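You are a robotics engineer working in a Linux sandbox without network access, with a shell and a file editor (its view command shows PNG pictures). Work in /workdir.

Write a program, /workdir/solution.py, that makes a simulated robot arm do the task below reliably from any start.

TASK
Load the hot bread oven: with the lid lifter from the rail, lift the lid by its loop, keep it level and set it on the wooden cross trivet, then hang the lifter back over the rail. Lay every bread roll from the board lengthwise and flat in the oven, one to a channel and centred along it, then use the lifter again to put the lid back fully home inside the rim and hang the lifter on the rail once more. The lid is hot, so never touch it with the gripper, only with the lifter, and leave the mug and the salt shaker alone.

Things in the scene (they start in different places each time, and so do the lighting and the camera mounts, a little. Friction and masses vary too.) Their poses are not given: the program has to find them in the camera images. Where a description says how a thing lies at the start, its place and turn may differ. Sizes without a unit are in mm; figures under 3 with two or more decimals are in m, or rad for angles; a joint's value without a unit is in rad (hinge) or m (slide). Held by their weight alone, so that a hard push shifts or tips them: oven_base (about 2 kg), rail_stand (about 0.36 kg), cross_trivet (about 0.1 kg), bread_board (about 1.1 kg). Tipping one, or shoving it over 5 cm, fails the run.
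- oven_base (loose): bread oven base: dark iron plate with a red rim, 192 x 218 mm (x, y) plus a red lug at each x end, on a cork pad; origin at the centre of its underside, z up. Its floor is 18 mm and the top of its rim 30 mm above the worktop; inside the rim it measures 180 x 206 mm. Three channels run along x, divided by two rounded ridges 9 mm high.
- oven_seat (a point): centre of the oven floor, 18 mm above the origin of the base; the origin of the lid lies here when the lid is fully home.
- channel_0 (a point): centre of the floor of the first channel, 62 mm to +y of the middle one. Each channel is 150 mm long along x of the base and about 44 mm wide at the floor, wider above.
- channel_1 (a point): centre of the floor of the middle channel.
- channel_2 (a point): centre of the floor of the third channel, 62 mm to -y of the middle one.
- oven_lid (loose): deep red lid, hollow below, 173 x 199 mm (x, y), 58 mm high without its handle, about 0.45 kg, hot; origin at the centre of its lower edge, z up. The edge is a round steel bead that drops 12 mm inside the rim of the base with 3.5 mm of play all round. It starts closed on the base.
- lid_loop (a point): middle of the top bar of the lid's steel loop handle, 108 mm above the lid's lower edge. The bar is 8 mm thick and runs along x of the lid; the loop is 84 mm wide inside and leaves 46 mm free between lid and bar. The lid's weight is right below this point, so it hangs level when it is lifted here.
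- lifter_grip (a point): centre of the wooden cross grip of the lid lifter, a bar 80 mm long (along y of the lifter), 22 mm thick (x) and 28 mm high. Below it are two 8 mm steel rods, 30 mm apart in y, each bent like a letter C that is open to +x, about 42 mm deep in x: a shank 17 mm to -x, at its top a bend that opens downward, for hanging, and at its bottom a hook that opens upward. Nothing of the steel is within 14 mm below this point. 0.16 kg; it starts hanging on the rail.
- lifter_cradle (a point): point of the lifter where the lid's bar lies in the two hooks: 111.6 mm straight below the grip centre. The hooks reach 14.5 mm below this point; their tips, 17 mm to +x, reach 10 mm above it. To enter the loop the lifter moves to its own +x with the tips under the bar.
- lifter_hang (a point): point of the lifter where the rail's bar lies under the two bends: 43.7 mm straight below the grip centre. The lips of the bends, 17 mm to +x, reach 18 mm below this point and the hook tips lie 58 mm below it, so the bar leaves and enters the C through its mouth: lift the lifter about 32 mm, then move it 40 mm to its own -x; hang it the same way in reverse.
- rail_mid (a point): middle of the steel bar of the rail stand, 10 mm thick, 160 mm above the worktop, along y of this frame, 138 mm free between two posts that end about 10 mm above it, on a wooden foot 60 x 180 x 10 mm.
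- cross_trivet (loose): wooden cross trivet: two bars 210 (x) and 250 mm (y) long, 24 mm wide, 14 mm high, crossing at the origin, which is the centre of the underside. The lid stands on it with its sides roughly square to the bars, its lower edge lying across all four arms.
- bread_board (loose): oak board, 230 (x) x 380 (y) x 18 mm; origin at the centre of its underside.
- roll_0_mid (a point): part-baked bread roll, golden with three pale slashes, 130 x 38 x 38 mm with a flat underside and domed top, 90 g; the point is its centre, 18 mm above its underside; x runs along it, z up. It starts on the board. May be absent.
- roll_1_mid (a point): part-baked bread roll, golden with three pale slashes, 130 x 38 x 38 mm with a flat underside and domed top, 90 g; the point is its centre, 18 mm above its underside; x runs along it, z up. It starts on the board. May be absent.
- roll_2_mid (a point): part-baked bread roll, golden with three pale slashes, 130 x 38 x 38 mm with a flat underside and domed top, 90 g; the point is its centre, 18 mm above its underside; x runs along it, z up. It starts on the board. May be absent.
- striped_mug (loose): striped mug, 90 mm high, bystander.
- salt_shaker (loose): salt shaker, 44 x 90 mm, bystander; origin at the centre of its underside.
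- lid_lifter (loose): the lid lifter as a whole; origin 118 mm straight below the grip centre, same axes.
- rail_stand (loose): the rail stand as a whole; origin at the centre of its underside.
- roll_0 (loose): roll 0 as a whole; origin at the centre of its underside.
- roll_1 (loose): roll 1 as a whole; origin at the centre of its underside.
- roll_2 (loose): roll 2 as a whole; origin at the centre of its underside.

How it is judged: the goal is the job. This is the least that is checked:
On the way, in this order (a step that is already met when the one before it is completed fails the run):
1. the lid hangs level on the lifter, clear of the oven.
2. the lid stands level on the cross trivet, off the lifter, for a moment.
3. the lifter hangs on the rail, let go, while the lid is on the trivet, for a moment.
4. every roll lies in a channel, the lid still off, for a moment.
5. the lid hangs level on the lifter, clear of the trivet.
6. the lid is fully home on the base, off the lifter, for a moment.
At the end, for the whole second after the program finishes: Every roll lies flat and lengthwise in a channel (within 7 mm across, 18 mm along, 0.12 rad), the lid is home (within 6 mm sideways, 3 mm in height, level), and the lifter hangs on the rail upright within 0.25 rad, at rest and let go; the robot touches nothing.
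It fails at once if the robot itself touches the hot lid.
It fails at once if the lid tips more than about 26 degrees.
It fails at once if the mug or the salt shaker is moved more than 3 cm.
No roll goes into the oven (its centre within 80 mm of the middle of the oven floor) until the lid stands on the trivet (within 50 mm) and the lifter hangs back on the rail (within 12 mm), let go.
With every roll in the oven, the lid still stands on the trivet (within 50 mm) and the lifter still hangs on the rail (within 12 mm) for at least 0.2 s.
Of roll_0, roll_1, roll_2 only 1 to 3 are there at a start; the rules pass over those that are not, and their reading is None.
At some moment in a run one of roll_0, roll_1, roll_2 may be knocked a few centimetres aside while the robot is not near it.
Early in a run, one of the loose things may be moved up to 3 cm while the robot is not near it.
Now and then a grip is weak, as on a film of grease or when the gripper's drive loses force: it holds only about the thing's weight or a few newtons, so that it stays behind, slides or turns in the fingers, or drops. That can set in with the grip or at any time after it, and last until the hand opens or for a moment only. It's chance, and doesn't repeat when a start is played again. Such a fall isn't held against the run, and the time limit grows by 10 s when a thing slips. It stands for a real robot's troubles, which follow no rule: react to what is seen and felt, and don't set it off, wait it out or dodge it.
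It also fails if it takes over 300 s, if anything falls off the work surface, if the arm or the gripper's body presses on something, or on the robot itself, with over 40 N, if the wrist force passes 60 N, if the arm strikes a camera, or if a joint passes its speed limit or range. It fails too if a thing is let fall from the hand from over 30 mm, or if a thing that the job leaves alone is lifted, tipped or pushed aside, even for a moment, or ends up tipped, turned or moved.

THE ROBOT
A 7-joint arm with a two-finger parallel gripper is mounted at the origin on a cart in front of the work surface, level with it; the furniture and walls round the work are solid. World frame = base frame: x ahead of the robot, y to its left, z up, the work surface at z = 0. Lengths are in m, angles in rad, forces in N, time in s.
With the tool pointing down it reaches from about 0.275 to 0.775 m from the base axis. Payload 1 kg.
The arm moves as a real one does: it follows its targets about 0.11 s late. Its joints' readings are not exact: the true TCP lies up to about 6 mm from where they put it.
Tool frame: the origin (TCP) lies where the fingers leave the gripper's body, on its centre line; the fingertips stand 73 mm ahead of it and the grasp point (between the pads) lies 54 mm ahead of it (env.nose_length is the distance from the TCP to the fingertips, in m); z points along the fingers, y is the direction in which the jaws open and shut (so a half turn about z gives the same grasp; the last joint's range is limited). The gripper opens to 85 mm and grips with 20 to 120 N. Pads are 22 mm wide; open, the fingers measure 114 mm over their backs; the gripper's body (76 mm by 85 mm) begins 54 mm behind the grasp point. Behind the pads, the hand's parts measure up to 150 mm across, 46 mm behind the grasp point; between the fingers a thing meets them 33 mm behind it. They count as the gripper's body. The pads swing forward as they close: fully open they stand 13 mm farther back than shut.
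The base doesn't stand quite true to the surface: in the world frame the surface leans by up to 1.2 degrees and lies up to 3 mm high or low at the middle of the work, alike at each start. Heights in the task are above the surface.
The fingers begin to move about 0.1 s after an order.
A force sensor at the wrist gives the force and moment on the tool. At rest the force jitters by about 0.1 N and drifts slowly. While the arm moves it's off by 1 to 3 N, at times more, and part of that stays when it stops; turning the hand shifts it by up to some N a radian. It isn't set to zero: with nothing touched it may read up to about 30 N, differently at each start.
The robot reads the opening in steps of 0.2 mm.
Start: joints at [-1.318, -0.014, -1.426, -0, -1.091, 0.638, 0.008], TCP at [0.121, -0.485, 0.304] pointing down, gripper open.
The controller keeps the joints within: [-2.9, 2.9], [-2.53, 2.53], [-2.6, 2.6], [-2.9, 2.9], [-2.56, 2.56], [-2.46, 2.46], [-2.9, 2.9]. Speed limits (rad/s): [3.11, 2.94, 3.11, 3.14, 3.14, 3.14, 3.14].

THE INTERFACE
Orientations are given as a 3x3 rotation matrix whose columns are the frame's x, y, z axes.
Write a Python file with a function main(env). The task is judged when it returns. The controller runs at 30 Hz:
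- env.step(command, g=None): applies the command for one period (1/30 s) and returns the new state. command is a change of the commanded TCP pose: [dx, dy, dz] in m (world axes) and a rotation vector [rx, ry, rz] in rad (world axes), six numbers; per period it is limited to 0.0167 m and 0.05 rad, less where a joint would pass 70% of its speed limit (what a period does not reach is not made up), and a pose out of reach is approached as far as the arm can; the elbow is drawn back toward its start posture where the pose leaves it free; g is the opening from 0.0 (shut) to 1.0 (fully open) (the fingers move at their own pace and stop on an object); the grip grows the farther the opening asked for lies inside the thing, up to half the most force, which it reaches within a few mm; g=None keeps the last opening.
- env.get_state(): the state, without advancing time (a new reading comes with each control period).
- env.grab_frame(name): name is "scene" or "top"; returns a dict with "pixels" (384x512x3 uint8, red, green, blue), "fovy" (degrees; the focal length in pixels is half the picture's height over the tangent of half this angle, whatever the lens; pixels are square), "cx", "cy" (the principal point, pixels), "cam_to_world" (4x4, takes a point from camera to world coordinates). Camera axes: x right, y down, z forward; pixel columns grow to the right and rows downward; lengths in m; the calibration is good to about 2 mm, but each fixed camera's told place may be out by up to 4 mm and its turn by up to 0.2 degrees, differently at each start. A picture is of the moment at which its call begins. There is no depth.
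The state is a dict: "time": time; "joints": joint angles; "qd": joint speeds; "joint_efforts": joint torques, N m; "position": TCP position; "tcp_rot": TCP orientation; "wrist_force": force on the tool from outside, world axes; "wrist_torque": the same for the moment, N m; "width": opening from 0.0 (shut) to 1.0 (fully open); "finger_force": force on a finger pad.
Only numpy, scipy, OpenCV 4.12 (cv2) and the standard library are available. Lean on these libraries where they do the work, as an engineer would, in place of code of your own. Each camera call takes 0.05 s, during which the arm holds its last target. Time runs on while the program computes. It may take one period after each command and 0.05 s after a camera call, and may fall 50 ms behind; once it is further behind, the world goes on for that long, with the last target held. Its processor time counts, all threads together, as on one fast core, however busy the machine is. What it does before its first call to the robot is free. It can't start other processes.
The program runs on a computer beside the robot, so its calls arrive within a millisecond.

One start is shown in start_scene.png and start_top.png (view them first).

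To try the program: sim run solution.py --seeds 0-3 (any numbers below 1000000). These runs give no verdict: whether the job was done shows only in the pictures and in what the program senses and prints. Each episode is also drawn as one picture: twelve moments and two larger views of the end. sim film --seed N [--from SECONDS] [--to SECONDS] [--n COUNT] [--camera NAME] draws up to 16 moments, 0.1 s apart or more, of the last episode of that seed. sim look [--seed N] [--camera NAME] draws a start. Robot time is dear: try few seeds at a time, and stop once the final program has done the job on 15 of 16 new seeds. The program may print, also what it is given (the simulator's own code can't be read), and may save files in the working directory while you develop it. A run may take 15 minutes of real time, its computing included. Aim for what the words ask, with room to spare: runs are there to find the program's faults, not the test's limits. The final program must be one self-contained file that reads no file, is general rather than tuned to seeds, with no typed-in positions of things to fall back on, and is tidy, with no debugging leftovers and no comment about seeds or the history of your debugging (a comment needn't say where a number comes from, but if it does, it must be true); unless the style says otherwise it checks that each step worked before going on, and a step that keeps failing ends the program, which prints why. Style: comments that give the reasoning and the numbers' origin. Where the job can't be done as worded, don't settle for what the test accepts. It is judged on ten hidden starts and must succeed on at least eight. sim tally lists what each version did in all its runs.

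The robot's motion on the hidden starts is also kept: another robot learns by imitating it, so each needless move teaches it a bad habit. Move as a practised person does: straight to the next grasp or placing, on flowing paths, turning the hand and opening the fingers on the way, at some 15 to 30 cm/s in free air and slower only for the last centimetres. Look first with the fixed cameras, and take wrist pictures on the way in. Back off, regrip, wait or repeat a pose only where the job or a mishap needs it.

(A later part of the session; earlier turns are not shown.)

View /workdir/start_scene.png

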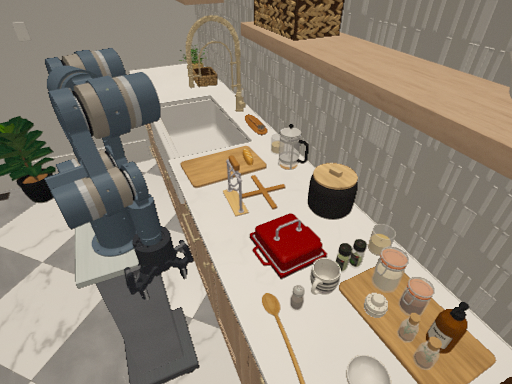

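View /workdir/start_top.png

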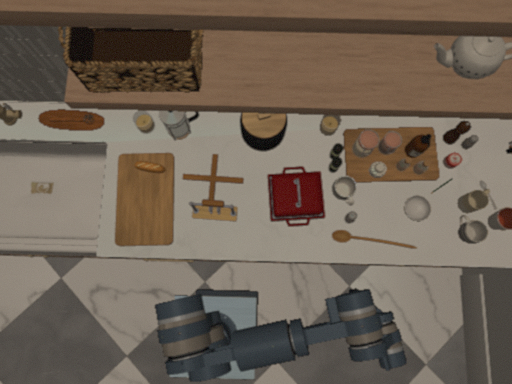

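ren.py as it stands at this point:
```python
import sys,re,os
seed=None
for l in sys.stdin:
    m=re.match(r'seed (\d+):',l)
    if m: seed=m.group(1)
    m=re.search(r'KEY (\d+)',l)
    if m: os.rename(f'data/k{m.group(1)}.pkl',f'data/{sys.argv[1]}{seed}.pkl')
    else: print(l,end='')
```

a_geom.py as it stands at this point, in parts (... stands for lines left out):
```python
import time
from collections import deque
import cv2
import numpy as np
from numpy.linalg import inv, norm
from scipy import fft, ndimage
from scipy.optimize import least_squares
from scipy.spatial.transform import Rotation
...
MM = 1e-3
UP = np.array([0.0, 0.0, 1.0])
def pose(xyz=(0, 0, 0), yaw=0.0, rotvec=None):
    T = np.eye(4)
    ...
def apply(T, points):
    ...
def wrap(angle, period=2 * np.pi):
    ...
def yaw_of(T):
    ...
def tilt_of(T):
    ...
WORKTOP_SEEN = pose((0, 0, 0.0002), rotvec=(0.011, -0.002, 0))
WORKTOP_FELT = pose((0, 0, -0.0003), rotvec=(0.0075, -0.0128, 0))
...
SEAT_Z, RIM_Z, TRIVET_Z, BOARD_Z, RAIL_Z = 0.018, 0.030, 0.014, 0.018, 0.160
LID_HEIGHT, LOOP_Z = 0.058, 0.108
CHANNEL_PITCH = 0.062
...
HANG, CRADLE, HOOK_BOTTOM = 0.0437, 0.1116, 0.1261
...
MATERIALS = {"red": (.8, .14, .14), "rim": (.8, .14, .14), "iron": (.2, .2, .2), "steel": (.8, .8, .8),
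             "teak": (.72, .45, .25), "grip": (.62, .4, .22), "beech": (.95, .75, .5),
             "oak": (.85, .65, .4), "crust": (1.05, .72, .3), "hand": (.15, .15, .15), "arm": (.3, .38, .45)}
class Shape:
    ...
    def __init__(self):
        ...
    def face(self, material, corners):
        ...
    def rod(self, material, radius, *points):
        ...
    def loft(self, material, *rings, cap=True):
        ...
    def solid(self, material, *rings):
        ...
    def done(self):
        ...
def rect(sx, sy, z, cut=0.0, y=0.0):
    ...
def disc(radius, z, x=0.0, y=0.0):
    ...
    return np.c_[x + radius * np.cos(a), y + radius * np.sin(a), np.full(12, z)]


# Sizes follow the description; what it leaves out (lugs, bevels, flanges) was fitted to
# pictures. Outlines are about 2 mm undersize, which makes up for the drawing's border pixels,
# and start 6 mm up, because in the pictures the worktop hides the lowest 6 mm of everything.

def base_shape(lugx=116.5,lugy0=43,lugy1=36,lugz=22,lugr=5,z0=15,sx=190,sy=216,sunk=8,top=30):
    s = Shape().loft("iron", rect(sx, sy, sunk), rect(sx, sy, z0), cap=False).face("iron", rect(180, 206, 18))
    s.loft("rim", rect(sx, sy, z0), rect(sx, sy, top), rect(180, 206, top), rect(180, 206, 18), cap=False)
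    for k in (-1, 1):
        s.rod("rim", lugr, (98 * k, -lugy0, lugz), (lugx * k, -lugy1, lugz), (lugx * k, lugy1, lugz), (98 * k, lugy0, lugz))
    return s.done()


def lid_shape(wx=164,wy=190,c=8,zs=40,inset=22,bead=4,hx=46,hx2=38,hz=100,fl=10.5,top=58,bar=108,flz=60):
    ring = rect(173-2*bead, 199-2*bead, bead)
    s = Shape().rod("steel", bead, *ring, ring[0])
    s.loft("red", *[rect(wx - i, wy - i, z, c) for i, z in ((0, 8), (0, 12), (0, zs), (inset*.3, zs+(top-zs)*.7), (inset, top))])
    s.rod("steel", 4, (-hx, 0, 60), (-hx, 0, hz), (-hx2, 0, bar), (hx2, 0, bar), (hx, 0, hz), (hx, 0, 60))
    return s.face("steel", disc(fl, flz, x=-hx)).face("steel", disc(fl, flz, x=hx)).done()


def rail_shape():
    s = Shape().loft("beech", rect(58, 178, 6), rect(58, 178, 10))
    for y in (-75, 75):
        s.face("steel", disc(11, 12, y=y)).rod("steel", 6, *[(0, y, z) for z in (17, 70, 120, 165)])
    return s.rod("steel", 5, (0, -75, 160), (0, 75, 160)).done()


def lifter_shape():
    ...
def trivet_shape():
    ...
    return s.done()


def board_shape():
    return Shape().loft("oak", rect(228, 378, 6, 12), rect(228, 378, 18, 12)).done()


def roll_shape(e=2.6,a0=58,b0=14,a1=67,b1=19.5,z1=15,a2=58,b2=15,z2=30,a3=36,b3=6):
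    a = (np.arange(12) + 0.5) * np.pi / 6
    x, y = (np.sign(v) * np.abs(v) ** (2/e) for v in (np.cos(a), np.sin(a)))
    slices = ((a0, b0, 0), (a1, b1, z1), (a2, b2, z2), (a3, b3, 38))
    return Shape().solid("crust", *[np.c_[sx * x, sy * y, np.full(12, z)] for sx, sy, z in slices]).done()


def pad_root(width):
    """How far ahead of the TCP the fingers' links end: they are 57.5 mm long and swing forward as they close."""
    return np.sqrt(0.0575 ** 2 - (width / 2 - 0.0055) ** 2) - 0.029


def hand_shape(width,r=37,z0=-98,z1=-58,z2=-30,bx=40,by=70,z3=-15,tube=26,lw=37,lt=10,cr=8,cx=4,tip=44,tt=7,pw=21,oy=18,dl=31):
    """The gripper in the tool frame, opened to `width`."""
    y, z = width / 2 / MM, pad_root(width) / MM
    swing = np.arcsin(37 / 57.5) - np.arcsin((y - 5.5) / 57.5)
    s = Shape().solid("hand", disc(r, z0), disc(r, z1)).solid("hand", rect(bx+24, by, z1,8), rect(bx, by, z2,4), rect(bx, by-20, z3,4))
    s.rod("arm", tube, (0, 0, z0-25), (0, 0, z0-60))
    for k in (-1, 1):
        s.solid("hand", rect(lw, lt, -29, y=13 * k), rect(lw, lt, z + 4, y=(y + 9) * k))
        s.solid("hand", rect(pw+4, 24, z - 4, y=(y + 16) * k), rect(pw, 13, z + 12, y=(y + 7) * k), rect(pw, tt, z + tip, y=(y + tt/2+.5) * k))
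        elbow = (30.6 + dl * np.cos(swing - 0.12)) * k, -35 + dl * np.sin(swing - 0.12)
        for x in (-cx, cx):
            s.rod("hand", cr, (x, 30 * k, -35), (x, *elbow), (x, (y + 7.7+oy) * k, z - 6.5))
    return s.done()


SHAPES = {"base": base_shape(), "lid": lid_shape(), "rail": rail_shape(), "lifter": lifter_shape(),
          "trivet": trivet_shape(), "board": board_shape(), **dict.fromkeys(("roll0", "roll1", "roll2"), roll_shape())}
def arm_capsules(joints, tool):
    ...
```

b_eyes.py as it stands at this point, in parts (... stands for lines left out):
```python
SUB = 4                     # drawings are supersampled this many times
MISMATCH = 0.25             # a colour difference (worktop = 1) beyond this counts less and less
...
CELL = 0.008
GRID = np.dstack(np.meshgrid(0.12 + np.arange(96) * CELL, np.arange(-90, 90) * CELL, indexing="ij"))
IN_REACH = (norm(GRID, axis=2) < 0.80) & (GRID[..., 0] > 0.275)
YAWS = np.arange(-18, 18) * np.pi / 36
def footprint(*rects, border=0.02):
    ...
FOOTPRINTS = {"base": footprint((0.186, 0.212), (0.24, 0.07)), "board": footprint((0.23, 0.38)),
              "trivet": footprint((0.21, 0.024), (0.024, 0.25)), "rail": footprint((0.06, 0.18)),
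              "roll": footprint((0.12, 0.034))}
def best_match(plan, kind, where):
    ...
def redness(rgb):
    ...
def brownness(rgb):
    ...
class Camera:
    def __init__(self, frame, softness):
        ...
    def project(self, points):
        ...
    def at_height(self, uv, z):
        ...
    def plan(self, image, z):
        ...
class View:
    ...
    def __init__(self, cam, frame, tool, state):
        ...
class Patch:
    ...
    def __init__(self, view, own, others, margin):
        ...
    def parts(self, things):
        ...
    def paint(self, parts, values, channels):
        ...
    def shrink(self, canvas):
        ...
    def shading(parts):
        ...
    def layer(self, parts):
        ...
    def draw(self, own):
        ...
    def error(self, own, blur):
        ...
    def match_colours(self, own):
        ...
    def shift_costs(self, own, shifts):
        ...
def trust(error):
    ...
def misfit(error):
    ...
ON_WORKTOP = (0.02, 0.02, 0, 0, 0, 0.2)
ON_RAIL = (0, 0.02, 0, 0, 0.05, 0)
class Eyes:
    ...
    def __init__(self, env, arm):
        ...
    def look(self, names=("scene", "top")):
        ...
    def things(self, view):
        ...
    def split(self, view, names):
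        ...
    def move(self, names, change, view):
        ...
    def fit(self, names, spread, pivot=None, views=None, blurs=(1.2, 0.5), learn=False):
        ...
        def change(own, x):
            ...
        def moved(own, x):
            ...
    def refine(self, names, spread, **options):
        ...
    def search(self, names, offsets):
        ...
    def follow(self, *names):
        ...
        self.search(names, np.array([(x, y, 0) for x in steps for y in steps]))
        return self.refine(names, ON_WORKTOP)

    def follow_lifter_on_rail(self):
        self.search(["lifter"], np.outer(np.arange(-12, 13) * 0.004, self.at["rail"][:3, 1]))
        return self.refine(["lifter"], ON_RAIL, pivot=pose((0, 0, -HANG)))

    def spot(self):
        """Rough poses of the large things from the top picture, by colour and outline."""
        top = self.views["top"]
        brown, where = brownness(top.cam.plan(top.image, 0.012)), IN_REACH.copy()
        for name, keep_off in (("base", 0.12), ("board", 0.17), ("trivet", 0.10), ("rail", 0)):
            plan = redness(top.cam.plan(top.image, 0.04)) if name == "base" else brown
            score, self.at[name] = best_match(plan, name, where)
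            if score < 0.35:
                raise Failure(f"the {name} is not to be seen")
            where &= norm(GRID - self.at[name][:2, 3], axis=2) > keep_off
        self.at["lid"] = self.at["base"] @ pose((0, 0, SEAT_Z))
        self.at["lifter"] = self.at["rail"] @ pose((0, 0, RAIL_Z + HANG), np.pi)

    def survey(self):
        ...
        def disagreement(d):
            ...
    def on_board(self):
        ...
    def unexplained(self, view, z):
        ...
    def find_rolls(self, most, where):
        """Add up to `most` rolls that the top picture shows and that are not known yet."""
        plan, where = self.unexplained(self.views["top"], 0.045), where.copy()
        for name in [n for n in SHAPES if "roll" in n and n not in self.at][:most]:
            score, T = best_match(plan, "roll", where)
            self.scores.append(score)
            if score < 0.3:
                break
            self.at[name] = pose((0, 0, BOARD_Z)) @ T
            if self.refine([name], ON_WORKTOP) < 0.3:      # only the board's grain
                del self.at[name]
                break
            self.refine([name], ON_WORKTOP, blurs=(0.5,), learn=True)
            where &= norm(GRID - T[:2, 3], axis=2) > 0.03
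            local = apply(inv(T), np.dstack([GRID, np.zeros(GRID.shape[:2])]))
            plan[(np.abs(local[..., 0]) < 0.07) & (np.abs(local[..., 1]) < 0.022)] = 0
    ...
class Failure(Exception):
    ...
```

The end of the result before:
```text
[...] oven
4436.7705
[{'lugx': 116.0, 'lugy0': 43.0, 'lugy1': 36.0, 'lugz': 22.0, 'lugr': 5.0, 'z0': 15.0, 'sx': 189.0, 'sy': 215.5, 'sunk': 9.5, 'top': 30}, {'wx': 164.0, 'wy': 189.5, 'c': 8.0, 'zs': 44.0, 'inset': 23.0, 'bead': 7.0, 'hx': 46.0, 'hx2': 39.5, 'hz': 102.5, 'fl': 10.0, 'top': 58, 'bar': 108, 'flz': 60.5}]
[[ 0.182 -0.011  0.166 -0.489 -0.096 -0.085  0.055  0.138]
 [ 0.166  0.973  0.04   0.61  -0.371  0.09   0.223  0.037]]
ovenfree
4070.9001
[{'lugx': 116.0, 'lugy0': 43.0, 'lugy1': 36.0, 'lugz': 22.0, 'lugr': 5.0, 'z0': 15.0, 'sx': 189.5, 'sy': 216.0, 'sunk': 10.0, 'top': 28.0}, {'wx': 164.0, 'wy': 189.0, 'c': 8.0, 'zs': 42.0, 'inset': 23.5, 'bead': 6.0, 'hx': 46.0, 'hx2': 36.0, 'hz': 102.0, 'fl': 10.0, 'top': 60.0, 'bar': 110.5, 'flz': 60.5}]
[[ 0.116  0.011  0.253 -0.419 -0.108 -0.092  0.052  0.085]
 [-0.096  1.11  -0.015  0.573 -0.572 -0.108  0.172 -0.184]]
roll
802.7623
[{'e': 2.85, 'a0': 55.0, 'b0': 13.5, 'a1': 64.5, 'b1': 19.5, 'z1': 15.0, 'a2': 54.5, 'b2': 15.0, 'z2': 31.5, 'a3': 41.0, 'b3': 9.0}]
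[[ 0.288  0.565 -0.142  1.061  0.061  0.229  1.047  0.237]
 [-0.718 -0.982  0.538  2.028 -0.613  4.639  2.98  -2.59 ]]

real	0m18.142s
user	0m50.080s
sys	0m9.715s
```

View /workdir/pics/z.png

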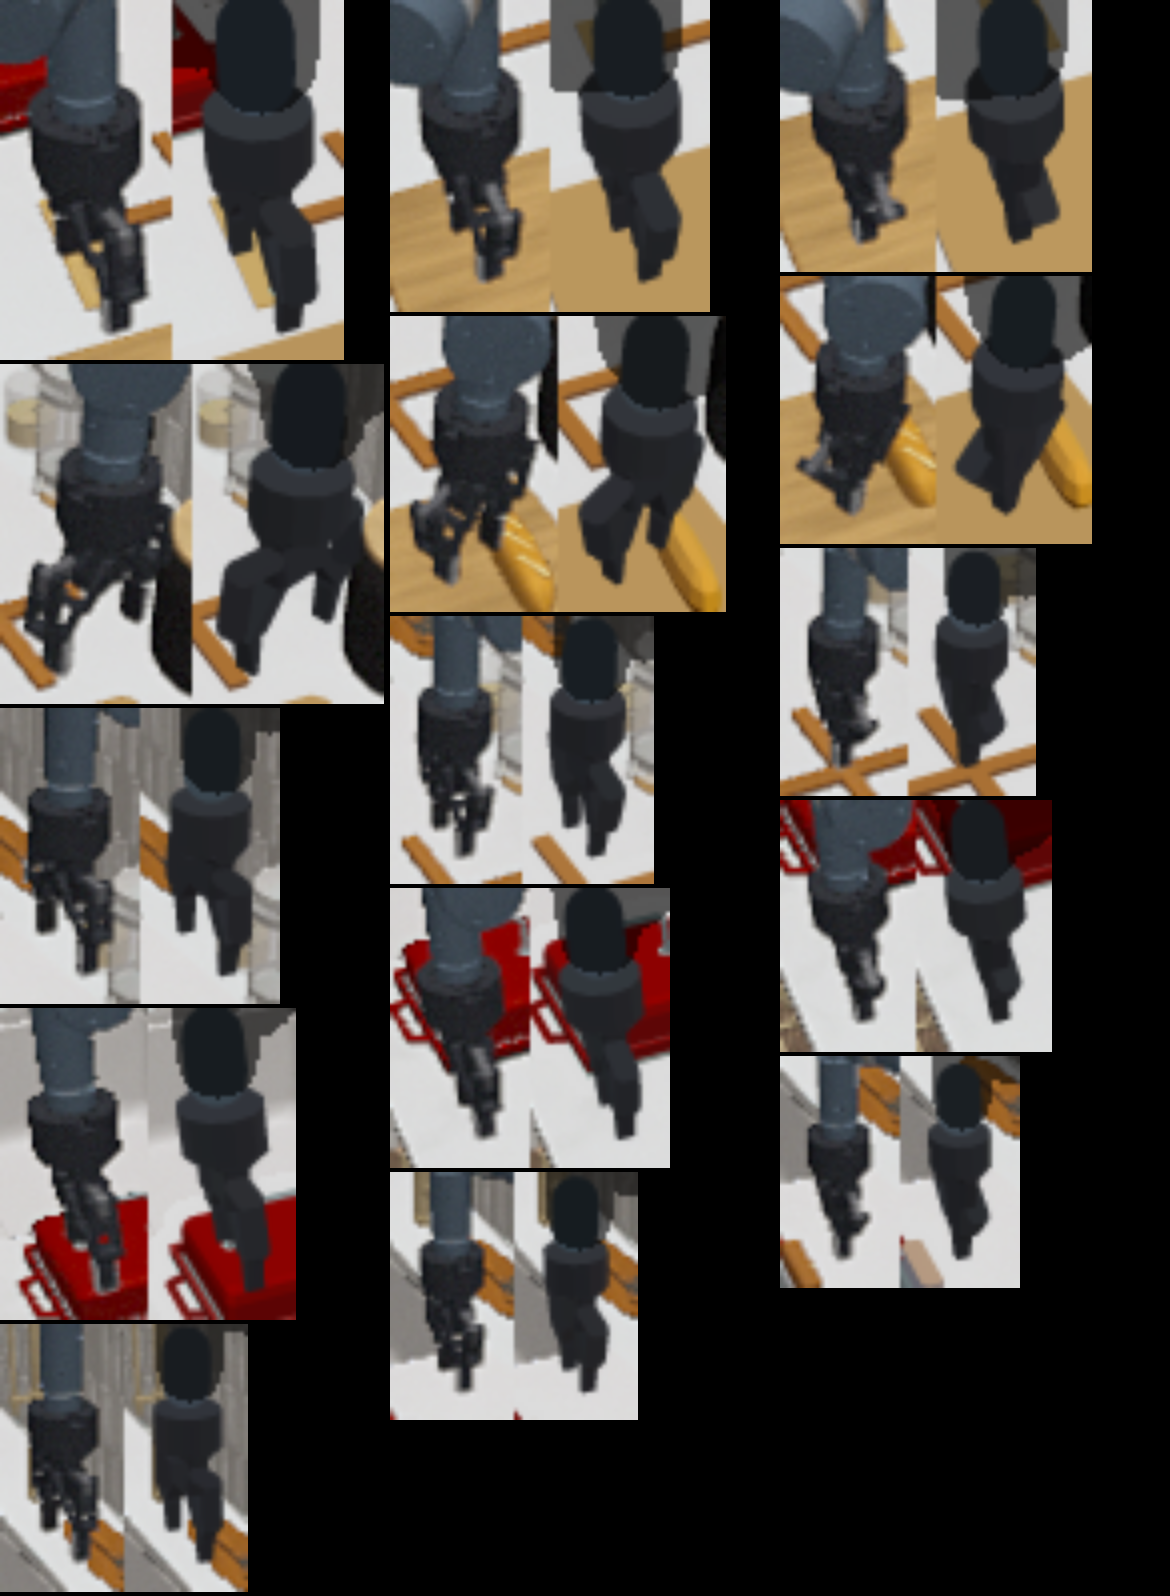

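```bash
cd /workdir; export OMP_NUM_THREADS=1; python3 - <<'E'
s=open('a_geom.py').read()
i=s.index('def base_shape'); j=s.index('def rail_shape')
s=s[:i]+'''def base_shape():
    s = Shape().loft("iron", rect(190, 216, 10), rect(190, 216, 15), cap=False).face("iron", rect(180, 206, 18))
    s.loft("rim", rect(190, 216, 15), rect(190, 216, 28), rect(180, 206, 28), rect(180, 206, 18), cap=False)
    for k in (-1, 1):
        s.rod("rim", 5, (98 * k, -43, 22), (116 * k, -36, 22), (116 * k, 36, 22), (98 * k, 43, 22))
    return s.done()


def lid_shape():
    bead = rect(161, 187, 6)
    s = Shape().rod("steel", 6, *bead, bead[0])
    s.loft("red", *[rect(164 - less, 189 - less, z, 8) for less, z in ((0, 8), (0, 12), (0, 42), (7, 55), (23, 60))])
    s.rod("steel", 4, (-46, 0, 60), (-46, 0, 102), (-36, 0, 110), (36, 0, 110), (46, 0, 102), (46, 0, 60))
    return s.face("steel", disc(10, 61, x=-46)).face("steel", disc(10, 61, x=46)).done()


'''+s[j:]
i=s.index('def roll_shape'); j=s.index('def pad_root')
s=s[:i]+'''def roll_shape():
    a = (np.arange(12) + 0.5) * np.pi / 6
    x, y = (np.sign(v) * np.abs(v) ** 0.7 for v in (np.cos(a), np.sin(a)))     # a squarish oval
    slices = ((55, 13.5, 0), (64.5, 19.5, 15), (54.5, 15, 31.5), (41, 9, 38))
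    return Shape().solid("crust", *[np.c_[sx * x, sy * y, np.full(12, z)] for sx, sy, z in slices]).done()


'''+s[j:]
i=s.index('def hand_shape'); j=s.index('SHAPES = ')
s=s[:i]+'''def hand_shape(width):
    """The gripper in the tool frame, opened to `width`."""
    y, z = width / 2 / MM, pad_root(width) / MM
    swing = np.arcsin(37 / 57.5) - np.arcsin((y - 5.5) / 57.5) - 0.12
    s = Shape().solid("hand", disc(37, -98), disc(37, -57)).rod("arm", 27, (0, 0, -123), (0, 0, -158))
    s.solid("hand", rect(46, 69, -57, 8), rect(22, 69, -50, 4), rect(22, 49, -9, 4))
    for k in (-1, 1):
        s.solid("hand", rect(22, 19, -29, y=13 * k), rect(22, 19, z + 4, y=(y + 9) * k))
        s.solid("hand", rect(22, 24, z - 4, y=(y + 16) * k), rect(18, 13, z + 12, y=(y + 7) * k),
                rect(18, 6, z + 44, y=(y + 3.5) * k))
        knuckle = (30.6 + 33 * np.cos(swing)) * k, -35 + 33 * np.sin(swing)
        for x in (-4, 4):
            s.rod("hand", 8, (x, 30 * k, -35), (x, *knuckle), (x, (y + 26) * k, z - 6.5))
    return s.done()


'''+s[j:]
open('a_geom.py','w').write(s)
s=open('b_eyes.py').read()
s=s.replace('''    def spot(self):''','''    def locate_hand(self):
        """Where the scene camera sees the hand, against where the joints put it. The hand's height
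        is known from the joints, so one camera is enough for x and y."""
        view = self.views["scene"]
        level = inv(view.tool)
        level[:3, 3] = 0
        change, score = self.fit(["hand"], (0.01, 0.01, 0, 0, 0, 0), level, [view], learn=True)
        log("hand", (view.tool[:3,3]).round(3), "total", ((self.arm.offset+change[:3, 3])*1000).round(1), round(score,2))
        if score > 0.5:
            self.arm.offset += 0.7 * change[:3, 3]
            for v in self.views.values():
                v.tool = change @ v.tool

    def spot(self):''')
s=s.replace("            self.scores.append(score)\n","").replace("    scores=[]\n","\n")
open('b_eyes.py','w').write(s)
E
cat > c_arm.py <<'E'


# ---------------------------------------------------------------------------- motion

PERIOD = 1 / 30
FAST, CARRY, SLOW, CREEP = 0.28, 0.20, 0.09, 0.055      # m/s: free air, with the lid, near things, last cm
TURN_RADIUS = 0.21      # a turn counts as a move at this radius: FAST is then 1.33 of the 1.5 rad/s allowed
OPENING = 0.085
PINCH = 0.050           # the steered point, ahead of the TCP: near the middle of the pads
DOWN = pose(rotvec=(np.pi, 0, 0))


def tool_pose(q):
    """Tool pose from coordinates: the steered point, then yaw, pitch and roll from pointing down."""
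    return pose(q[:3], rotvec=Rotation.from_euler("ZYX", q[3:]).as_rotvec()) @ DOWN @ pose((0, 0, -PINCH))


def coordinates(tool):
    """The inverse of tool_pose. The last joint's angle is the bearing less the yaw, so keeping the
    yaw within half a turn of the bearing keeps every move from winding through that joint's stop."""
    point = apply(tool, (0, 0, PINCH))
    yaw, pitch, roll = Rotation.from_matrix((tool @ DOWN)[:3, :3]).as_euler("ZYX")
    bearing = np.arctan2(point[1], point[0])
    return np.r_[point, bearing + wrap(yaw - bearing), pitch, roll]


def arc_length(points):
    return np.r_[0, np.cumsum(norm(np.diff(points, axis=0), axis=1))]


def resample(points, at, s):
    return np.transpose([np.interp(s, at, column) for column in np.transpose(points)])


class Arm:
    """Plays queued moves through a 0.37 s smoothing window, which rounds the joins between them:
    the hand stops only when the queue runs dry."""

    WINDOW = np.hanning(13)[1:-1] / np.hanning(13).sum()

    def __init__(self, env):
        self.env, self.state = env, env.get_state()
        self.offset = np.zeros(3)       # where the cameras see the hand less where the joints put it
        self.opening = OPENING
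        self.sent = self.tool()
        self.last = coordinates(self.sent)
        self.recent = deque([self.last] * len(self.WINDOW), len(self.WINDOW))
        self.plan = deque()
        self.clock = time.process_time()

    def tool(self):
        T = pose(self.state["position"])
        T[:3, :3] = self.state["tcp_rot"]
        return pose(self.offset) @ inv(WORKTOP_FELT) @ T

    def goal(self):
        """The tool's pose at the end of what is queued."""
        return pose(self.offset) @ tool_pose(self.last)

    def width(self):
        return self.state["width"] * OPENING

    def queue(self, tool, speed, via=(), accel=0.6):
        """Add a move, straight or curving by way of some points, that starts and ends slowly."""
        end = coordinates(pose(-self.offset) @ tool)
        points = np.array([self.last[:3], *[p - self.offset for p in via], end[:3]])
        at = arc_length(points)
        points = resample(points, at, np.linspace(0, at[-1], 61))
        if len(via):
            # Corners are rounded over 16 mm, which cuts 9 mm off a square one; mirroring pins the ends.
            mirrored = np.pad(points, ((60, 60), (0, 0)), "reflect", reflect_type="odd")
            points = ndimage.gaussian_filter1d(mirrored, min(0.016 * 60 / at[-1], 12), axis=0)[60:-60]
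        path = np.c_[points, np.linspace(self.last[3:], end[3:], 61)]
        at = arc_length(points) + np.linspace(0, 1e-6, 61)
        length = max(at[-1], TURN_RADIUS * norm(end[3:] - self.last[3:]))
        s = [0.0]
        while s[-1] < length:
            s.append(s[-1] + PERIOD * min(speed, np.sqrt(CREEP ** 2 + 2 * accel * min(s[-1], length - s[-1]))))
        self.plan.extend(resample(path, at / at[-1], np.array(s[1:]) / s[-1]))
        self.last = end

    def shift(self, vector, speed):
        self.queue(pose(vector) @ self.goal(), speed)

    def step(self):
        self.recent.append(self.plan.popleft() if self.plan else self.last)
        target = tool_pose(self.WINDOW @ np.array(self.recent))
        turn = Rotation.from_matrix(target[:3, :3] @ self.sent[:3, :3].T).as_rotvec()
        change = np.array([target[:3, 3] - self.sent[:3, 3], turn]) @ WORKTOP_FELT[:3, :3].T
        self.state = self.env.step(change.ravel(), self.opening / OPENING)
        self.sent, self.clock = target, time.process_time()

    def keep_moving(self):
        """Called all through the picture work, so that the arm gets its command each period."""
        if time.process_time() - self.clock > 0.75 * PERIOD:
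            self.step()

    def run(self, leave=0.0):
        """Play the queue until `leave` seconds of it are left."""
        while len(self.plan) * PERIOD > leave:
            self.step()

    def wait(self, seconds):
        for _ in range(round(seconds / PERIOD)):
            self.step()

    def arrive(self):
        """Play the queue out until the hand is all but there; the fingers, ordered now, start as it stops."""
        self.run()
        while np.abs(self.WINDOW @ np.array(self.recent) - self.last).max() > 0.5 * MM:
            self.step()


def upper_hull(points):
    """The corners of the tightest string from the first point to the last over all between."""
    hull = []
    for p in points:
        while len(hull) > 1:
            (ax, ay), (bx, by) = np.subtract(hull[-1], hull[-2]), np.subtract(p, hull[-2])
            if ax * by < ay * bx:
                break
            hull.pop()
        hull.append(p)
    return np.array(hull)
E
cat > d_job.py <<'E'


# ---------------------------------------------------------------------------- the job

MARGIN = 0.025          # room kept round obstacles; rounded corners use up about half of it
LEAN = 0.15
LIFT_OFF_RAIL = 0.040   # lips and hook tips pass the rail for lifts of 23 to 53 mm
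IN_MOUTH = 0.087        # depth of the lid's bar below the grip for going in and out: 76 to 98 mm is free
BACK_OFF = 0.045        # the C reaches 21 mm ahead, so this leaves 19 mm to a bar
ROLL_PINCH = 0.0305     # steered point above a roll's underside: the fingertips then end 9 mm above it


def log(*a):
    print("%.2f" % log.arm.state["time"], *a)


def brief(T):
    return np.r_[T[:3, 3] * 1000, Rotation.from_matrix(T[:3, :3]).as_rotvec() * 1000].round(0).astype(int).tolist()


def flat(T, z):
    """The level pose at height z with T's place and heading."""
    return pose((*T[:2, 3], z), yaw_of(T))


class Job:
    def __init__(self, env):
        self.arm = log.arm = Arm(env)
        self.eyes = Eyes(env, self.arm)
        self.at, self.held = self.eyes.at, self.eyes.held

    # -- paths

    def obstacles(self):
        """Points (x, y, top) spread over everything that stands free."""
        spread = np.linspace(-1, 1, 7)
        boxes = {"rail": [(0, 0.08, 0.17)], "lifter": [(0.01, 0.04, 0.014)], "base": [(0.1, 0.11, RIM_Z)],
                 "lid": [(0.085, 0.098, LID_HEIGHT), (0.05, 0, LOOP_Z + 0.004)],
                 "board": [(0.115, 0.19, BOARD_Z)], "trivet": [(0.105, 0.125, TRIVET_Z)]}
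        return np.vstack([apply(T, [(a * sx, b * sy, top) for a in spread for b in spread])
                          for name, T in self.at.items() for sx, sy, top in boxes.get(name, [(0.06, 0.015, 0.038)])])

    def round_rail(self, a, b, half):
        """Corners of the shortest way in plan from a to b for a load of half-sizes `half` (across and
        along the rail). Going round keeps loads low, where a slip does least harm."""
        rail = self.at["rail"]
        (ua, va), (ub, vb) = apply(inv(rail), [a, b])[:, :2]
        across, along = np.add(half, MARGIN) + (0.008, 0.081)
        if min(va, vb) > along or max(va, vb) < -along:
            return np.array([a[:2], b[:2]])
        ways, onward = [], np.sign(vb - va)
        for side in (1, -1):
            beside_other = any(abs(v) < along - MARGIN and u * side < 0 for u, v in ((ua, va), (ub, vb)))
            near_edge = rail[0, 3] + side * across < 0.35       # a load dropped there might leave the worktop
            if side == 1 or not (beside_other or near_edge):
                first, last = np.clip((-along, along), va * onward + 1e-4, vb * onward - 1e-4)
                v, u = upper_hull([(va * onward, ua * side), (first, across), (last, across), (vb * onward, ub * side)]).T
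                ways.append(apply(rail, np.c_[u * side, v * onward, 0 * u])[:, :2])
        return min(ways, key=lambda way: arc_length(way)[-1])

    def travel(self, goal, radius, depth, round_rail=False, drop=0.0, speed=FAST):
        """Queue a flowing move of the tool to `goal`, for a hand and load that reach `radius` round the
        steered point and `depth` below it. The last `drop` comes straight down."""
        a, b = coordinates(self.arm.goal())[:3], coordinates(goal)[:3]
        corners = self.round_rail(a, b, (radius, radius)) if round_rail else np.array([a[:2], b[:2]])
        at = arc_length(corners)
        s = np.linspace(0, at[-1], 40)
        way, tops = resample(corners, at, s), self.obstacles()
        near = norm(way[:, None] - tops[:, :2], axis=2) < radius + (0.006 if round_rail else 0.5 * MARGIN)
        z = (near * (tops[:, 2] + MARGIN)).max(1) + depth
        z[0], z[-1] = max(z[0], a[2]), max(z[-1], b[2] + drop)
        self.arm.queue(goal, speed, np.c_[way, np.interp(s, *upper_hull(np.c_[s, z]).T)])

    def tool_for(self, name, T):
        """The tool pose that puts a held thing at T."""
        return T @ inv(self.held[name])

    def close_in(self, goal, cameras=("scene", "top")):
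        """Creep on to `goal`, taking pictures on the way; the creep covers the time to work on them."""
        self.arm.run()
        self.arm.queue(goal, CREEP)
        self.arm.wait(0.15)
        self.eyes.look(cameras)
        self.eyes.locate_hand()

    def grip(self, name, squeeze):
        """Close on a thing; return the opening at which the fingers stop."""
        arm = self.arm
        arm.arrive()
        arm.opening = squeeze
        arm.wait(0.2)
        for _ in range(30):
            before = arm.width()
            arm.step()
            if before - arm.width() < 0.5 * MM:
                break
        self.held[name] = inv(arm.tool()) @ self.at.pop(name)
        self.held[name][1, 3] = 0       # the jaws centre it
        log("grip", name, round(arm.width(), 4), arm.state["finger_force"], brief(self.held[name]))
        return arm.width()

    def let_go(self, name, opening):
        self.arm.arrive()
        self.arm.opening = opening
        self.arm.wait(0.17)
        self.at[name] = self.arm.tool() @ self.held.pop(name)

    # -- the lifter

    def lifter_grasp(self):
        return (self.at["rail"] @ pose((0, (inv(self.at["rail"]) @ self.at["lifter"])[1, 3], RAIL_Z + HANG), np.pi)
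                @ pose(yaw=-self.side * np.pi / 2) @ tool_pose((0, 0, 0, 0, -LEAN, 0)))

    def head_for_lifter(self):
        self.arm.opening = 0.07
        self.travel(pose(0.075 * UP) @ self.lifter_grasp(), 0.06, 0.022, drop=0.02)

    def take_lifter(self):
        arm, eyes = self.arm, self.eyes
        self.close_in(pose(0.045 * UP) @ self.lifter_grasp())
        log("rail", eyes.follow("rail", "lifter"), eyes.follow_lifter_on_rail(), brief(self.at["rail"]), brief(self.at["lifter"]))
        self.correct(self.lifter_grasp(), UP, 0.04)
        arm.queue(self.lifter_grasp(), SLOW)
        self.grip("lifter", 0.0)
        arm.shift(LIFT_OFF_RAIL * UP, SLOW)
        arm.shift(BACK_OFF * self.at["rail"][:3, 0], 1.3 * SLOW)

    def correct(self, goal, direction, distance):
        """If the pictures moved the goal by more than a few mm, line up with it before going in."""
        start = pose(distance * direction) @ goal
        miss = coordinates(start) - coordinates(self.arm.goal())
        if norm(np.cross(miss[:3], direction)) > 0.005 or abs(miss[3]) > 0.1:
            log("line up", miss.round(3))
            self.arm.queue(start, SLOW)

    def at_loop(self, lid, back, depth):
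        """Tool pose that has the lid's bar `depth` below the grip and `back` ahead of it."""
        return self.tool_for("lifter", lid @ pose((0, 0, LOOP_Z), self.side * np.pi / 2) @ pose((-back, 0, depth)))

    def check_lifter(self):
        before = self.held["lifter"]
        score = self.eyes.refine(["lifter"], (0, 0.005, 0.005, 0.1, 0, 0), views=[self.eyes.views["scene"]])
        log("lifter in hand", round(score, 2), brief(inv(before) @ self.held["lifter"]))

    def find_lid(self):
        names = ("base", "lid") if self.closed else ("lid",)
        before = self.at["lid"]
        score = self.eyes.follow(*names)
        log("lid", round(score, 2), brief(self.at["lid"]), brief(inv(before) @ self.at["lid"]))

    def hook_lid(self):
        arm, eyes = self.arm, self.eyes
        eyes.look()
        self.find_lid()
        self.travel(self.at_loop(self.at["lid"], 0.072, IN_MOUTH + 0.006), 0.028, HOOK_BOTTOM - 0.012, round_rail=True)
        self.close_in(self.at_loop(self.at["lid"], BACK_OFF, IN_MOUTH))
        self.find_lid()
        self.check_lifter()
        lid = self.at["lid"]
        self.correct(self.at_loop(lid, 0, IN_MOUTH), -self.side * lid[:3, 1], 0.04)
        arm.queue(self.at_loop(lid, 0, IN_MOUTH), SLOW)
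        arm.queue(self.at_loop(lid, 0, CRADLE + 0.005), CREEP)
        self.held["lid"] = inv(self.at_loop(lid, 0, CRADLE)) @ self.at.pop("lid")
        arm.queue(self.tool_for("lid", flat(lid, RIM_Z + 0.02)), CREEP)
        arm.run(0.1)
        eyes.look()

    def check_lid(self):
        before = self.held["lid"]
        score = self.eyes.refine(["lid"], (0.005, 0.002, 0.002, 0.05, 0.03, 0.02), pivot=pose((0, 0, LOOP_Z)))
        log("lid on hooks", round(score, 2), brief(inv(before) @ self.held["lid"]))
        seen, self.held["lid"] = self.held["lid"], before
        return seen

    def lid_place(self):
        if self.closed:
            trivet = self.at["trivet"]
            return pose((*trivet[:2, 3], TRIVET_Z), wrap(yaw_of(trivet), np.pi / 2))
        return self.at["base"] @ pose((0, 0, SEAT_Z))

    def move_lid(self):
        arm, eyes = self.arm, self.eyes
        self.hook_lid()
        stand = "trivet" if self.closed else "base"
        log(stand, eyes.follow(stand), brief(self.at[stand]))
        start, end = arm.goal() @ self.held["lid"], flat(self.lid_place(), RIM_Z + 0.022)
        corners = np.array([(x, y, 0) for x in (-0.0865, 0.0865) for y in (-0.0995, 0.0995)])
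        half = np.max([np.abs(corners @ (inv(self.at["rail"]) @ T)[:3, :3].T) for T in (start, end)], (0, 1))
        goal = self.tool_for("lid", end)
        a, b = coordinates(arm.goal())[:3], coordinates(goal)[:3]
        way = self.round_rail(a, b, half[:2])
        arm.queue(goal, CARRY, np.c_[way, np.full(len(way), b[2] + 0.004)][1:-1], accel=0.3)
        self.check_lid()
        self.close_in(self.tool_for("lid", flat(end, (TRIVET_Z if self.closed else RIM_Z) + 0.01)))
        log(stand, eyes.follow(stand), brief(self.at[stand]))
        seen = self.check_lid()
        place = self.lid_place()
        miss = (inv(self.held["lid"]) @ seen)
        place = place @ inv(flat(miss, 0))
        arm.queue(self.tool_for("lid", pose((0.022 if not self.closed else 0.008) * UP) @ place), CREEP)
        down = self.tool_for("lid", place)
        arm.queue(down, CREEP)
        out = pose((IN_MOUTH - CRADLE) * UP) @ down
        arm.queue(out, CREEP)
        arm.run(0.1)
        self.held.pop("lid")
        self.at["lid"] = self.lid_place()
        self.closed = not self.closed
        eyes.look()
        arm.shift(-BACK_OFF * self.side * place[:3, 1], SLOW)
        before = self.at["lid"]
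        log("lid down", eyes.refine(["lid"], (0.005, 0.005, 0.003, 0.05, 0.05, 0.05)), brief(inv(before) @ self.at["lid"]))
        self.at["lid"] = flat(self.at["lid"], before[2, 3])

    def at_rail(self, back, lift):
        return self.tool_for("lifter", self.at["rail"] @ pose((back, 0, RAIL_Z + HANG + lift), np.pi))

    def hang_lifter(self):
        arm, eyes = self.arm, self.eyes
        log("rail", eyes.follow("rail"), brief(self.at["rail"]))
        self.travel(self.at_rail(BACK_OFF + 0.012, LIFT_OFF_RAIL + 0.01), 0.028, HOOK_BOTTOM - 0.008, round_rail=True)
        self.close_in(self.at_rail(0.034, LIFT_OFF_RAIL), ("scene",))
        log("rail", eyes.refine(["rail"], (0.005, 0.002, 0, 0, 0, 0.02)), brief(self.at["rail"]))
        self.check_lifter()
        arm.queue(self.at_rail(0, LIFT_OFF_RAIL), SLOW)
        arm.queue(self.at_rail(0, 0.01), SLOW)
        arm.queue(self.at_rail(0, 0.002), CREEP)
        self.let_go("lifter", 0.06)
        self.at["lifter"] = self.at["rail"] @ pose((0, 0, RAIL_Z + HANG), np.pi)
        arm.shift(0.055 * UP, 1.3 * SLOW)
        arm.run(0.1)
        eyes.look()
        before = self.at["lifter"]
        log("hung", eyes.follow("rail", "lifter"), eyes.follow_lifter_on_rail(), brief(inv(before) @ self.at["lifter"]))

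    # -- the rolls

    def roll_grasp(self, name):
        """Jaws across the roll's middle; of the two ways round, the one that turns the hand less."""
        options = [coordinates(self.at[name] @ tool_pose((0, 0, ROLL_PINCH, yaw, 0, 0))) for yaw in (0, np.pi)]
        options = [q for q in options if abs(q[3] - np.arctan2(q[1], q[0])) < 2.7]
        return tool_pose(min(options, key=lambda q: abs(q[3] - self.side * np.pi / 2)))

    def load_roll(self, name, channel):
        arm, eyes = self.arm, self.eyes
        log(name, eyes.follow(name), brief(self.at[name]))
        self.travel(pose(0.075 * UP) @ self.roll_grasp(name), 0.06, 0.022, round_rail=arm.goal()[2, 3] < 0.25, drop=0.02)
        arm.wait(0.4)
        arm.opening = 0.066
        self.close_in(pose(0.046 * UP) @ self.roll_grasp(name))
        log(name, eyes.follow(name), brief(self.at[name]))
        self.correct(self.roll_grasp(name), UP, 0.045)
        arm.queue(self.roll_grasp(name), SLOW)
        self.grip(name, 0.03)
        arm.shift(0.02 * UP, SLOW)

        def place(height):
            turn = np.pi * (self.held[name][0, 0] < 0)
            return self.tool_for(name, self.at["base"] @ pose((0, channel * CHANNEL_PITCH, SEAT_Z + height), turn))

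        self.travel(place(0.075), 0.065, ROLL_PINCH, round_rail=True, drop=0.015)
        self.close_in(place(0.046))
        log("base", eyes.follow("base"), brief(self.at["base"]))
        before = self.held[name]
        log("roll in hand", eyes.refine([name], (0.005, 0, 0.003, 0, 0.1, 0), pivot=pose((0,0,0.018)), views=[eyes.views["scene"]]), brief(inv(before) @ self.held[name]))
        self.held[name] = before
        self.correct(place(0), UP, 0.045)
        arm.queue(place(0.012), SLOW)
        arm.queue(place(0.0025), CREEP)
        self.let_go(name, 0.047)
        self.at[name] = flat(self.at[name], SEAT_Z)
        arm.shift(0.045 * UP, 1.3 * SLOW)
        arm.run(0.15)
        eyes.look()

    def run(self):
        arm, eyes = self.arm, self.eyes
        eyes.look()
        eyes.spot()
        self.side = np.sign(self.at["base"][1, 3] - self.at["rail"][1, 3])
        self.closed = True
        self.head_for_lifter()
        eyes.survey()
        log("survey", {n: brief(T) for n, T in self.at.items()})
        self.take_lifter()
        self.move_lid()
        self.hang_lifter()
        log("board", eyes.follow("board"))
        rolls = [n for n in self.at if "roll" in n]
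        channels = {1: (0,), 2: (1, -1), 3: (1, 0, -1)}[len(rolls)]
        for name, channel in zip(rolls, channels):
            self.load_roll(name, channel * self.side)
        log("rail", eyes.follow("rail", "lifter"))
        self.head_for_lifter()
        self.take_lifter()
        for name in rolls:
            log(name, eyes.refine([name], ON_WORKTOP), brief(inv(self.at["base"]) @ self.at[name]))
        self.move_lid()
        self.hang_lifter()
        arm.arrive()


def main(env):
    try:
        Job(env).run()
    except Failure as failure:
        print("Stopped:", failure)
E
cat > rec.py <<'E'


import pickle as _p, traceback as _tb
_main = main
class _Rec:
    def __init__(s, env): s.e=env; s.log=[]; s.shots=[]; s.nose_length=env.nose_length; s.st=None
    def get_state(s): s.st=s.e.get_state(); return s.st
    def step(s,c,g=None):
        s.st=s.e.step(c,g); s.log.append(dict(s.st,c=np.array(c),g=g)); return s.st
    def grab_frame(s,n):
        f=s.e.grab_frame(n); s.shots.append((n,s.st,f)); return f
def main(env):
    r=_Rec(env)
    try: _main(r)
    except Exception: _tb.print_exc()
    finally:
        key='%08d'%int(abs(r.shots[0][2]['cam_to_world'][0,3])*1e8)
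        _p.dump(dict(log=r.log,shots=r.shots),open(f'/workdir/data/k{key}.pkl','wb')); print('KEY',key)
E
cat > go.sh <<'E'
#!/bin/bash
cd /workdir; cat a_geom.py b_eyes.py c_arm.py d_job.py > solution.py; cat solution.py rec.py > dev.py
sim run dev.py --seeds $1 | python3 ren.py r | tee -a all.log
E
chmod +x go.sh; time ./go.sh 0,5
```

```text
seed 0: ran (66.6 s)
  peaks (forces smoothed over 0.04 s; joint_speed as a share of its limit): {'wrist_N': 48.99, 'joint_speed': 0.6}
  printed:
    1.07 survey {'base': [526, 339, 0, 0, 0, -196], 'board': [496, -289, 0, 0, 0, -1554], 'trivet': [628, -2, 0, 0, 0, 105], 'rail': [466, -41, 0, 0, 0, 86], 'lid': [526, 339, 18, 0, 0, -196], 'lifter': [467, -56, 204, 27, 1, -3055], 'roll0': [616, -279, 18, 0, 0, 1519], 'roll1': [373, -312, 18, 0, 0, -1356], 'roll2': [492, -278, 18, 0, 0, 1558]}
    3.07 hand [ 0.468 -0.052  0.339] total [-0.5  4.1  0. ] 0.8
    3.17 rail 0.8649959 0.77513623 [466, -40, 0, 0, 0, 85] [467, -57, 204, 19, 1, -3056]
    4.77 grip lifter 0.0213 58.822667598724365 [0, 0, 50, -2147, 2149, -176]
    5.03 lid 0.9 [526, 340, 18, 0, 0, -195] [0, 0, 0, 0, 0, 0]
    7.87 hand [0.503 0.262 0.269] total [-0.2  6.8 -0. ] 0.83
    8.00 lid 0.88 [525, 340, 18, 0, 0, -194] [0, 0, 0, 0, 0, 1]
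    8.03 lifter in hand 0.66 [0, -2, -1, 2, 0, 0]
    9.87 trivet 0.8967321 [628, -2, 0, 0, 0, 106]
    10.00 lid on hooks 0.83 [0, -3, 2, 22, -5, -2]
    12.40 hand [0.614 0.002 0.326] total [ 2.2  8.  -0. ] 0.87
    12.53 trivet 0.73573244 [628, -1, 0, 0, 0, 107]
    12.77 lid on hooks 0.93 [-3, -8, 0, -41, 0, 4]
    13.77 lid down 0.9227962 [0, 3, 1, -8, -3, -9]
    13.83 rail 0.85355264 [466, -40, 0, 0, 0, 86]
    15.92 hand [ 0.533 -0.045  0.306] total [ 0.5  6.4 -0. ] 0.77
    15.95 rail 0.8592226 [466, -40, 0, 0, 0, 85]
    16.02 lifter in hand 0.68 [0, 1, 0, 10, 0, 0]
    18.38 hung 0.7968682 0.71473813 [1, 5, 0, 0, 30, -4]
    18.58 board 0.9191509
    18.68 roll0 0.78001076 [616, -279, 18, 0, 0, 1521]
    20.52 hand [ 0.613 -0.276  0.184] total [ 0.7  5.3 -0. ] 0.81
    20.58 roll0 0.78170556 [616, -280, 18, 0, 0, 1529]
    21.98 grip roll0 0.0359 64.07341361045837 [0, 0, 81, -3141, 0, -1]
    25.48 hand [0.537 0.395 0.187] total [ 0.4  5.5 -0. ] 0.86
    25.62 base 0.8879404 [526, 341, 0, 0, 0, -194]
    25.68 roll in hand 0.6996523 [4, 0, -3, 0, -10, 0]
    27.38 roll1 0.7742854 [373, -312, 18, 0, 0, -1354]
    30.85 hand [ 0.372 -0.308  0.186] total [-1.4  2.5 -0. ] 0.82
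    30.92 roll1 0.7694487 [373, -314, 18, 0, 0, -1351]
    32.28 grip roll1 0.0359 63.93213629722595 [0, 0, 81, 1, 3141, 0]
    35.78 hand [0.52  0.337 0.185] total [ 0.5  4.7 -0. ] 0.84
    35.92 base 0.882585 [526, 341, 0, 0, 0, -196]
    35.95 roll in hand 0.58060336 [-3, 0, -3, 0, 22, 0]
    37.68 roll2 0.7791381 [492, -278, 18, 0, 0, 1560]
    40.78 hand [ 0.495 -0.279  0.187] total [ 0.2  4.3 -0. ] 0.78
    40.82 roll2 0.7723149 [492, -279, 18, 0, 0, 1553]
    42.22 grip roll2 0.0359 64.10750269889832 [0, 0, 81, -3141, 0, -2]
    45.42 hand [0.512 0.276 0.186] total [ 0.1  4.7 -0. ] 0.82
    45.52 base 0.8726499 [526, 341, 0, 0, 0, -197]
    45.58 roll in hand 0.49744815 [4, 0, 1, 0, -63, 0]
    47.38 rail 0.8573346
    49.48 hand [ 0.467 -0.047  0.341] total [-0.1  5.1 -0. ] 0.8
    49.68 rail 0.8594136 0.7341262 [466, -41, 0, 0, 0, 83] [465, -45, 204, 54, 2, -3058]
    51.08 grip lifter 0.0213 59.37065541744232 [0, 0, 50, -2155, 2161, -202]
    51.15 roll0 0.73376626 [4, 61, 18, 0, 0, 18]
    51.22 roll1 0.7845928 [2, -2, 18, 0, 0, -3133]
    51.28 roll2 0.786044 [4, -63, 18, 0, 0, 23]
    51.58 lid 0.93 [628, 1, 14, 0, 0, 98] [0, 0, 0, 0, 0, -1]
    53.98 hand [ 0.622 -0.07   0.266] total [ 2.2  8.8 -0. ] 0.82
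    54.08 lid 0.84 [628, 2, 14, 0, 0, 107] [0, 0, 0, 0, 0, 10]
    54.15 lifter in hand -2.73 [0, -5, 6, 25, 0, 0]
    54.15 line up [-0.007  0.002 -0.007  0.01  -0.025  0.   ]
    56.22 base 0.77098835 [526, 339, 0, 0, 0, -196]
    56.38 lid on hooks 0.85 [-5, -5, -12, -4, 11, -4]
    58.72 hand [0.513 0.332 0.318] total [-0.2  6.5 -0. ] 0.77
    58.85 base 0.38093674 [526, 340, 0, 0, 0, -195]
    59.02 lid on hooks -0.66 [-6, -10, -4, -111, -5, -21]
    60.45 lid down -0.34492433 [-1, -1, -8, -47, 31, -12]
    60.52 rail 0.6759329 [466, -40, 0, 0, 0, 80]
    62.77 hand [ 0.527 -0.039  0.297] total [ 0.9  6.8 -0. ] 0.79
    62.83 rail 0.6686493 [466, -40, 0, 0, 0, 81]
    62.90 lifter in hand -0.05 [0, -5, 1, 114, 0, 0]
    65.20 hung 0.5020206 0.04280597 [0, 65, 0, 0, 8, 2]
seed 5: ran (45.93 s)
  peaks (forces smoothed over 0.04 s; joint_speed as a share of its limit): {'wrist_N': 15.1, 'joint_speed': 0.56}
  printed:
    1.00 survey {'base': [444, -281, 0, 0, 0, -83], 'board': [570, 322, 0, 0, 0, 1405], 'trivet': [626, -41, 0, 0, 0, -14], 'rail': [484, -24, 0, 0, 0, -29], 'lid': [444, -281, 18, 0, 0, -83], 'lifter': [481, -36, 204, -72, 1, 3111], 'roll0': [581, 340, 18, 0, 0, 1316]}
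    2.97 hand [ 0.483 -0.027  0.339] total [-2.3  7.3  0. ] 0.74
    3.23 rail 0.8295391 0.65939295 [483, -24, 0, 0, 0, -30] [482, -35, 204, -21, 0, 3112]
    4.57 grip lifter 0.0213 58.80682826042175 [0, 0, 50, 2148, 2150, 179]
    4.87 lid 0.89 [444, -281, 18, 0, 0, -84] [0, 0, 0, 0, 0, -2]
    7.43 hand [ 0.451 -0.207  0.271] total [-1.8  6.5  0. ] 0.77
    7.57 lid 0.89 [444, -281, 18, 0, 0, -84] [0, 0, 0, 0, 0, 0]
    7.63 lifter in hand 0.55 [0, -1, 0, 4, 0, 0]
    9.50 trivet 0.84082675 [626, -41, 0, 0, 0, -18]
    9.63 lid on hooks 0.87 [0, -2, -1, 19, -8, -3]
    12.00 hand [ 0.62  -0.048  0.321] total [ 0.2 10.4 -0. ] 0.79
    12.13 trivet 0.48403305 [627, -41, 0, 0, 0, -20]
    12.33 lid on hooks 0.9 [-2, -1, -2, 43, -1, -3]
    13.33 lid down 0.8888576 [1, -6, 0, -13, -4, -1]
    13.43 rail 0.8586315 [483, -24, 0, 0, 0, -25]
    15.42 hand [ 0.546 -0.016  0.304] total [-1.2  9.8 -0. ] 0.77
    15.45 rail 0.8287405 [482, -26, 0, 0, 0, -25]
    15.48 lifter in hand 0.55 [0, 0, -2, 4, 0, 0]
    17.85 hung 0.7570727 0.5858754 [2, 5, 0, 0, 50, -5]
    17.98 board 0.8994841
    18.08 roll0 0.5392134 [580, 331, 18, 0, 0, 1329]
    20.25 hand [0.578 0.327 0.184] total [-3.2  8.5 -0. ] 0.66
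    20.35 roll0 0.6523422 [581, 340, 18, 0, 0, 1319]
    20.35 line up [ 0.003  0.01  -0.001 -0.01   0.     0.   ]
    21.85 grip roll0 0.0359 63.93556237220764 [0, 0, 81, 0, 3141, -1]
    25.35 hand [ 0.451 -0.278  0.185] total [-1.   6.5 -0. ] 0.74
    25.52 base 0.870358 [444, -280, 0, 0, 0, -84]
    25.58 roll in hand 0.6253012 [10, 0, -2, 0, -14, 0]
    27.28 rail 0.87895715
    29.15 hand [ 0.482 -0.027  0.342] total [-1.8  8.8 -0. ] 0.75
    29.35 rail 0.8349804 0.63046074 [483, -25, 0, 0, 0, -29] [480, -30, 204, -88, 1, 3111]
    30.78 grip lifter 0.0213 59.02989864349365 [-1, 0, 50, 2163, 2172, 227]
    30.85 roll0 0.6710391 [15, -2, 18, 0, 0, 3138]
    31.18 lid 0.89 [627, -46, 14, 0, 0, -19] [0, 0, 0, 0, 0, 2]
    33.68 hand [0.617 0.023 0.268] total [ 0.  11.3 -0. ] 0.78
    33.85 lid 0.9 [628, -46, 14, 0, 0, -17] [0, 0, 0, 0, 0, 2]
    33.88 lifter in hand 0.59 [0, -3, -2, 18, 0, 0]
    35.88 base 0.8583546 [444, -280, 0, 0, 0, -84]
    36.08 lid on hooks 0.9 [0, -11, -2, -30, 6, -7]
    38.32 hand [ 0.449 -0.276  0.325] total [-1.2  7.  -0. ] 0.78
    38.45 base 0.5650492 [444, -280, 0, 0, 0, -83]
    38.55 lid on hooks 0.88 [-1, -14, 1, -46, 7, -2]
    39.92 lid down 0.8800495 [0, -2, 2, -5, -16, -10]
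    39.98 rail 0.8651664 [483, -24, 0, 0, 0, -24]
    42.13 hand [ 0.543 -0.032  0.306] total [-1.3  9.4 -0. ] 0.77
    42.20 rail 0.8353369 [482, -26, 0, 0, 0, -26]
    42.23 lifter in hand 0.45 [0, -4, -2, -22, 0, 0]
    44.50 hung 0.735067 0.6023862 [-1, 9, 0, 0, 2, -6]
seed 0 drawn, picture: /workdir/pics/film_22_0.png
seed 5 drawn, picture: /workdir/pics/film_22_5.png
2 run

real	3m2.748s
user	0m0.069s
sys	0m0.044s
```

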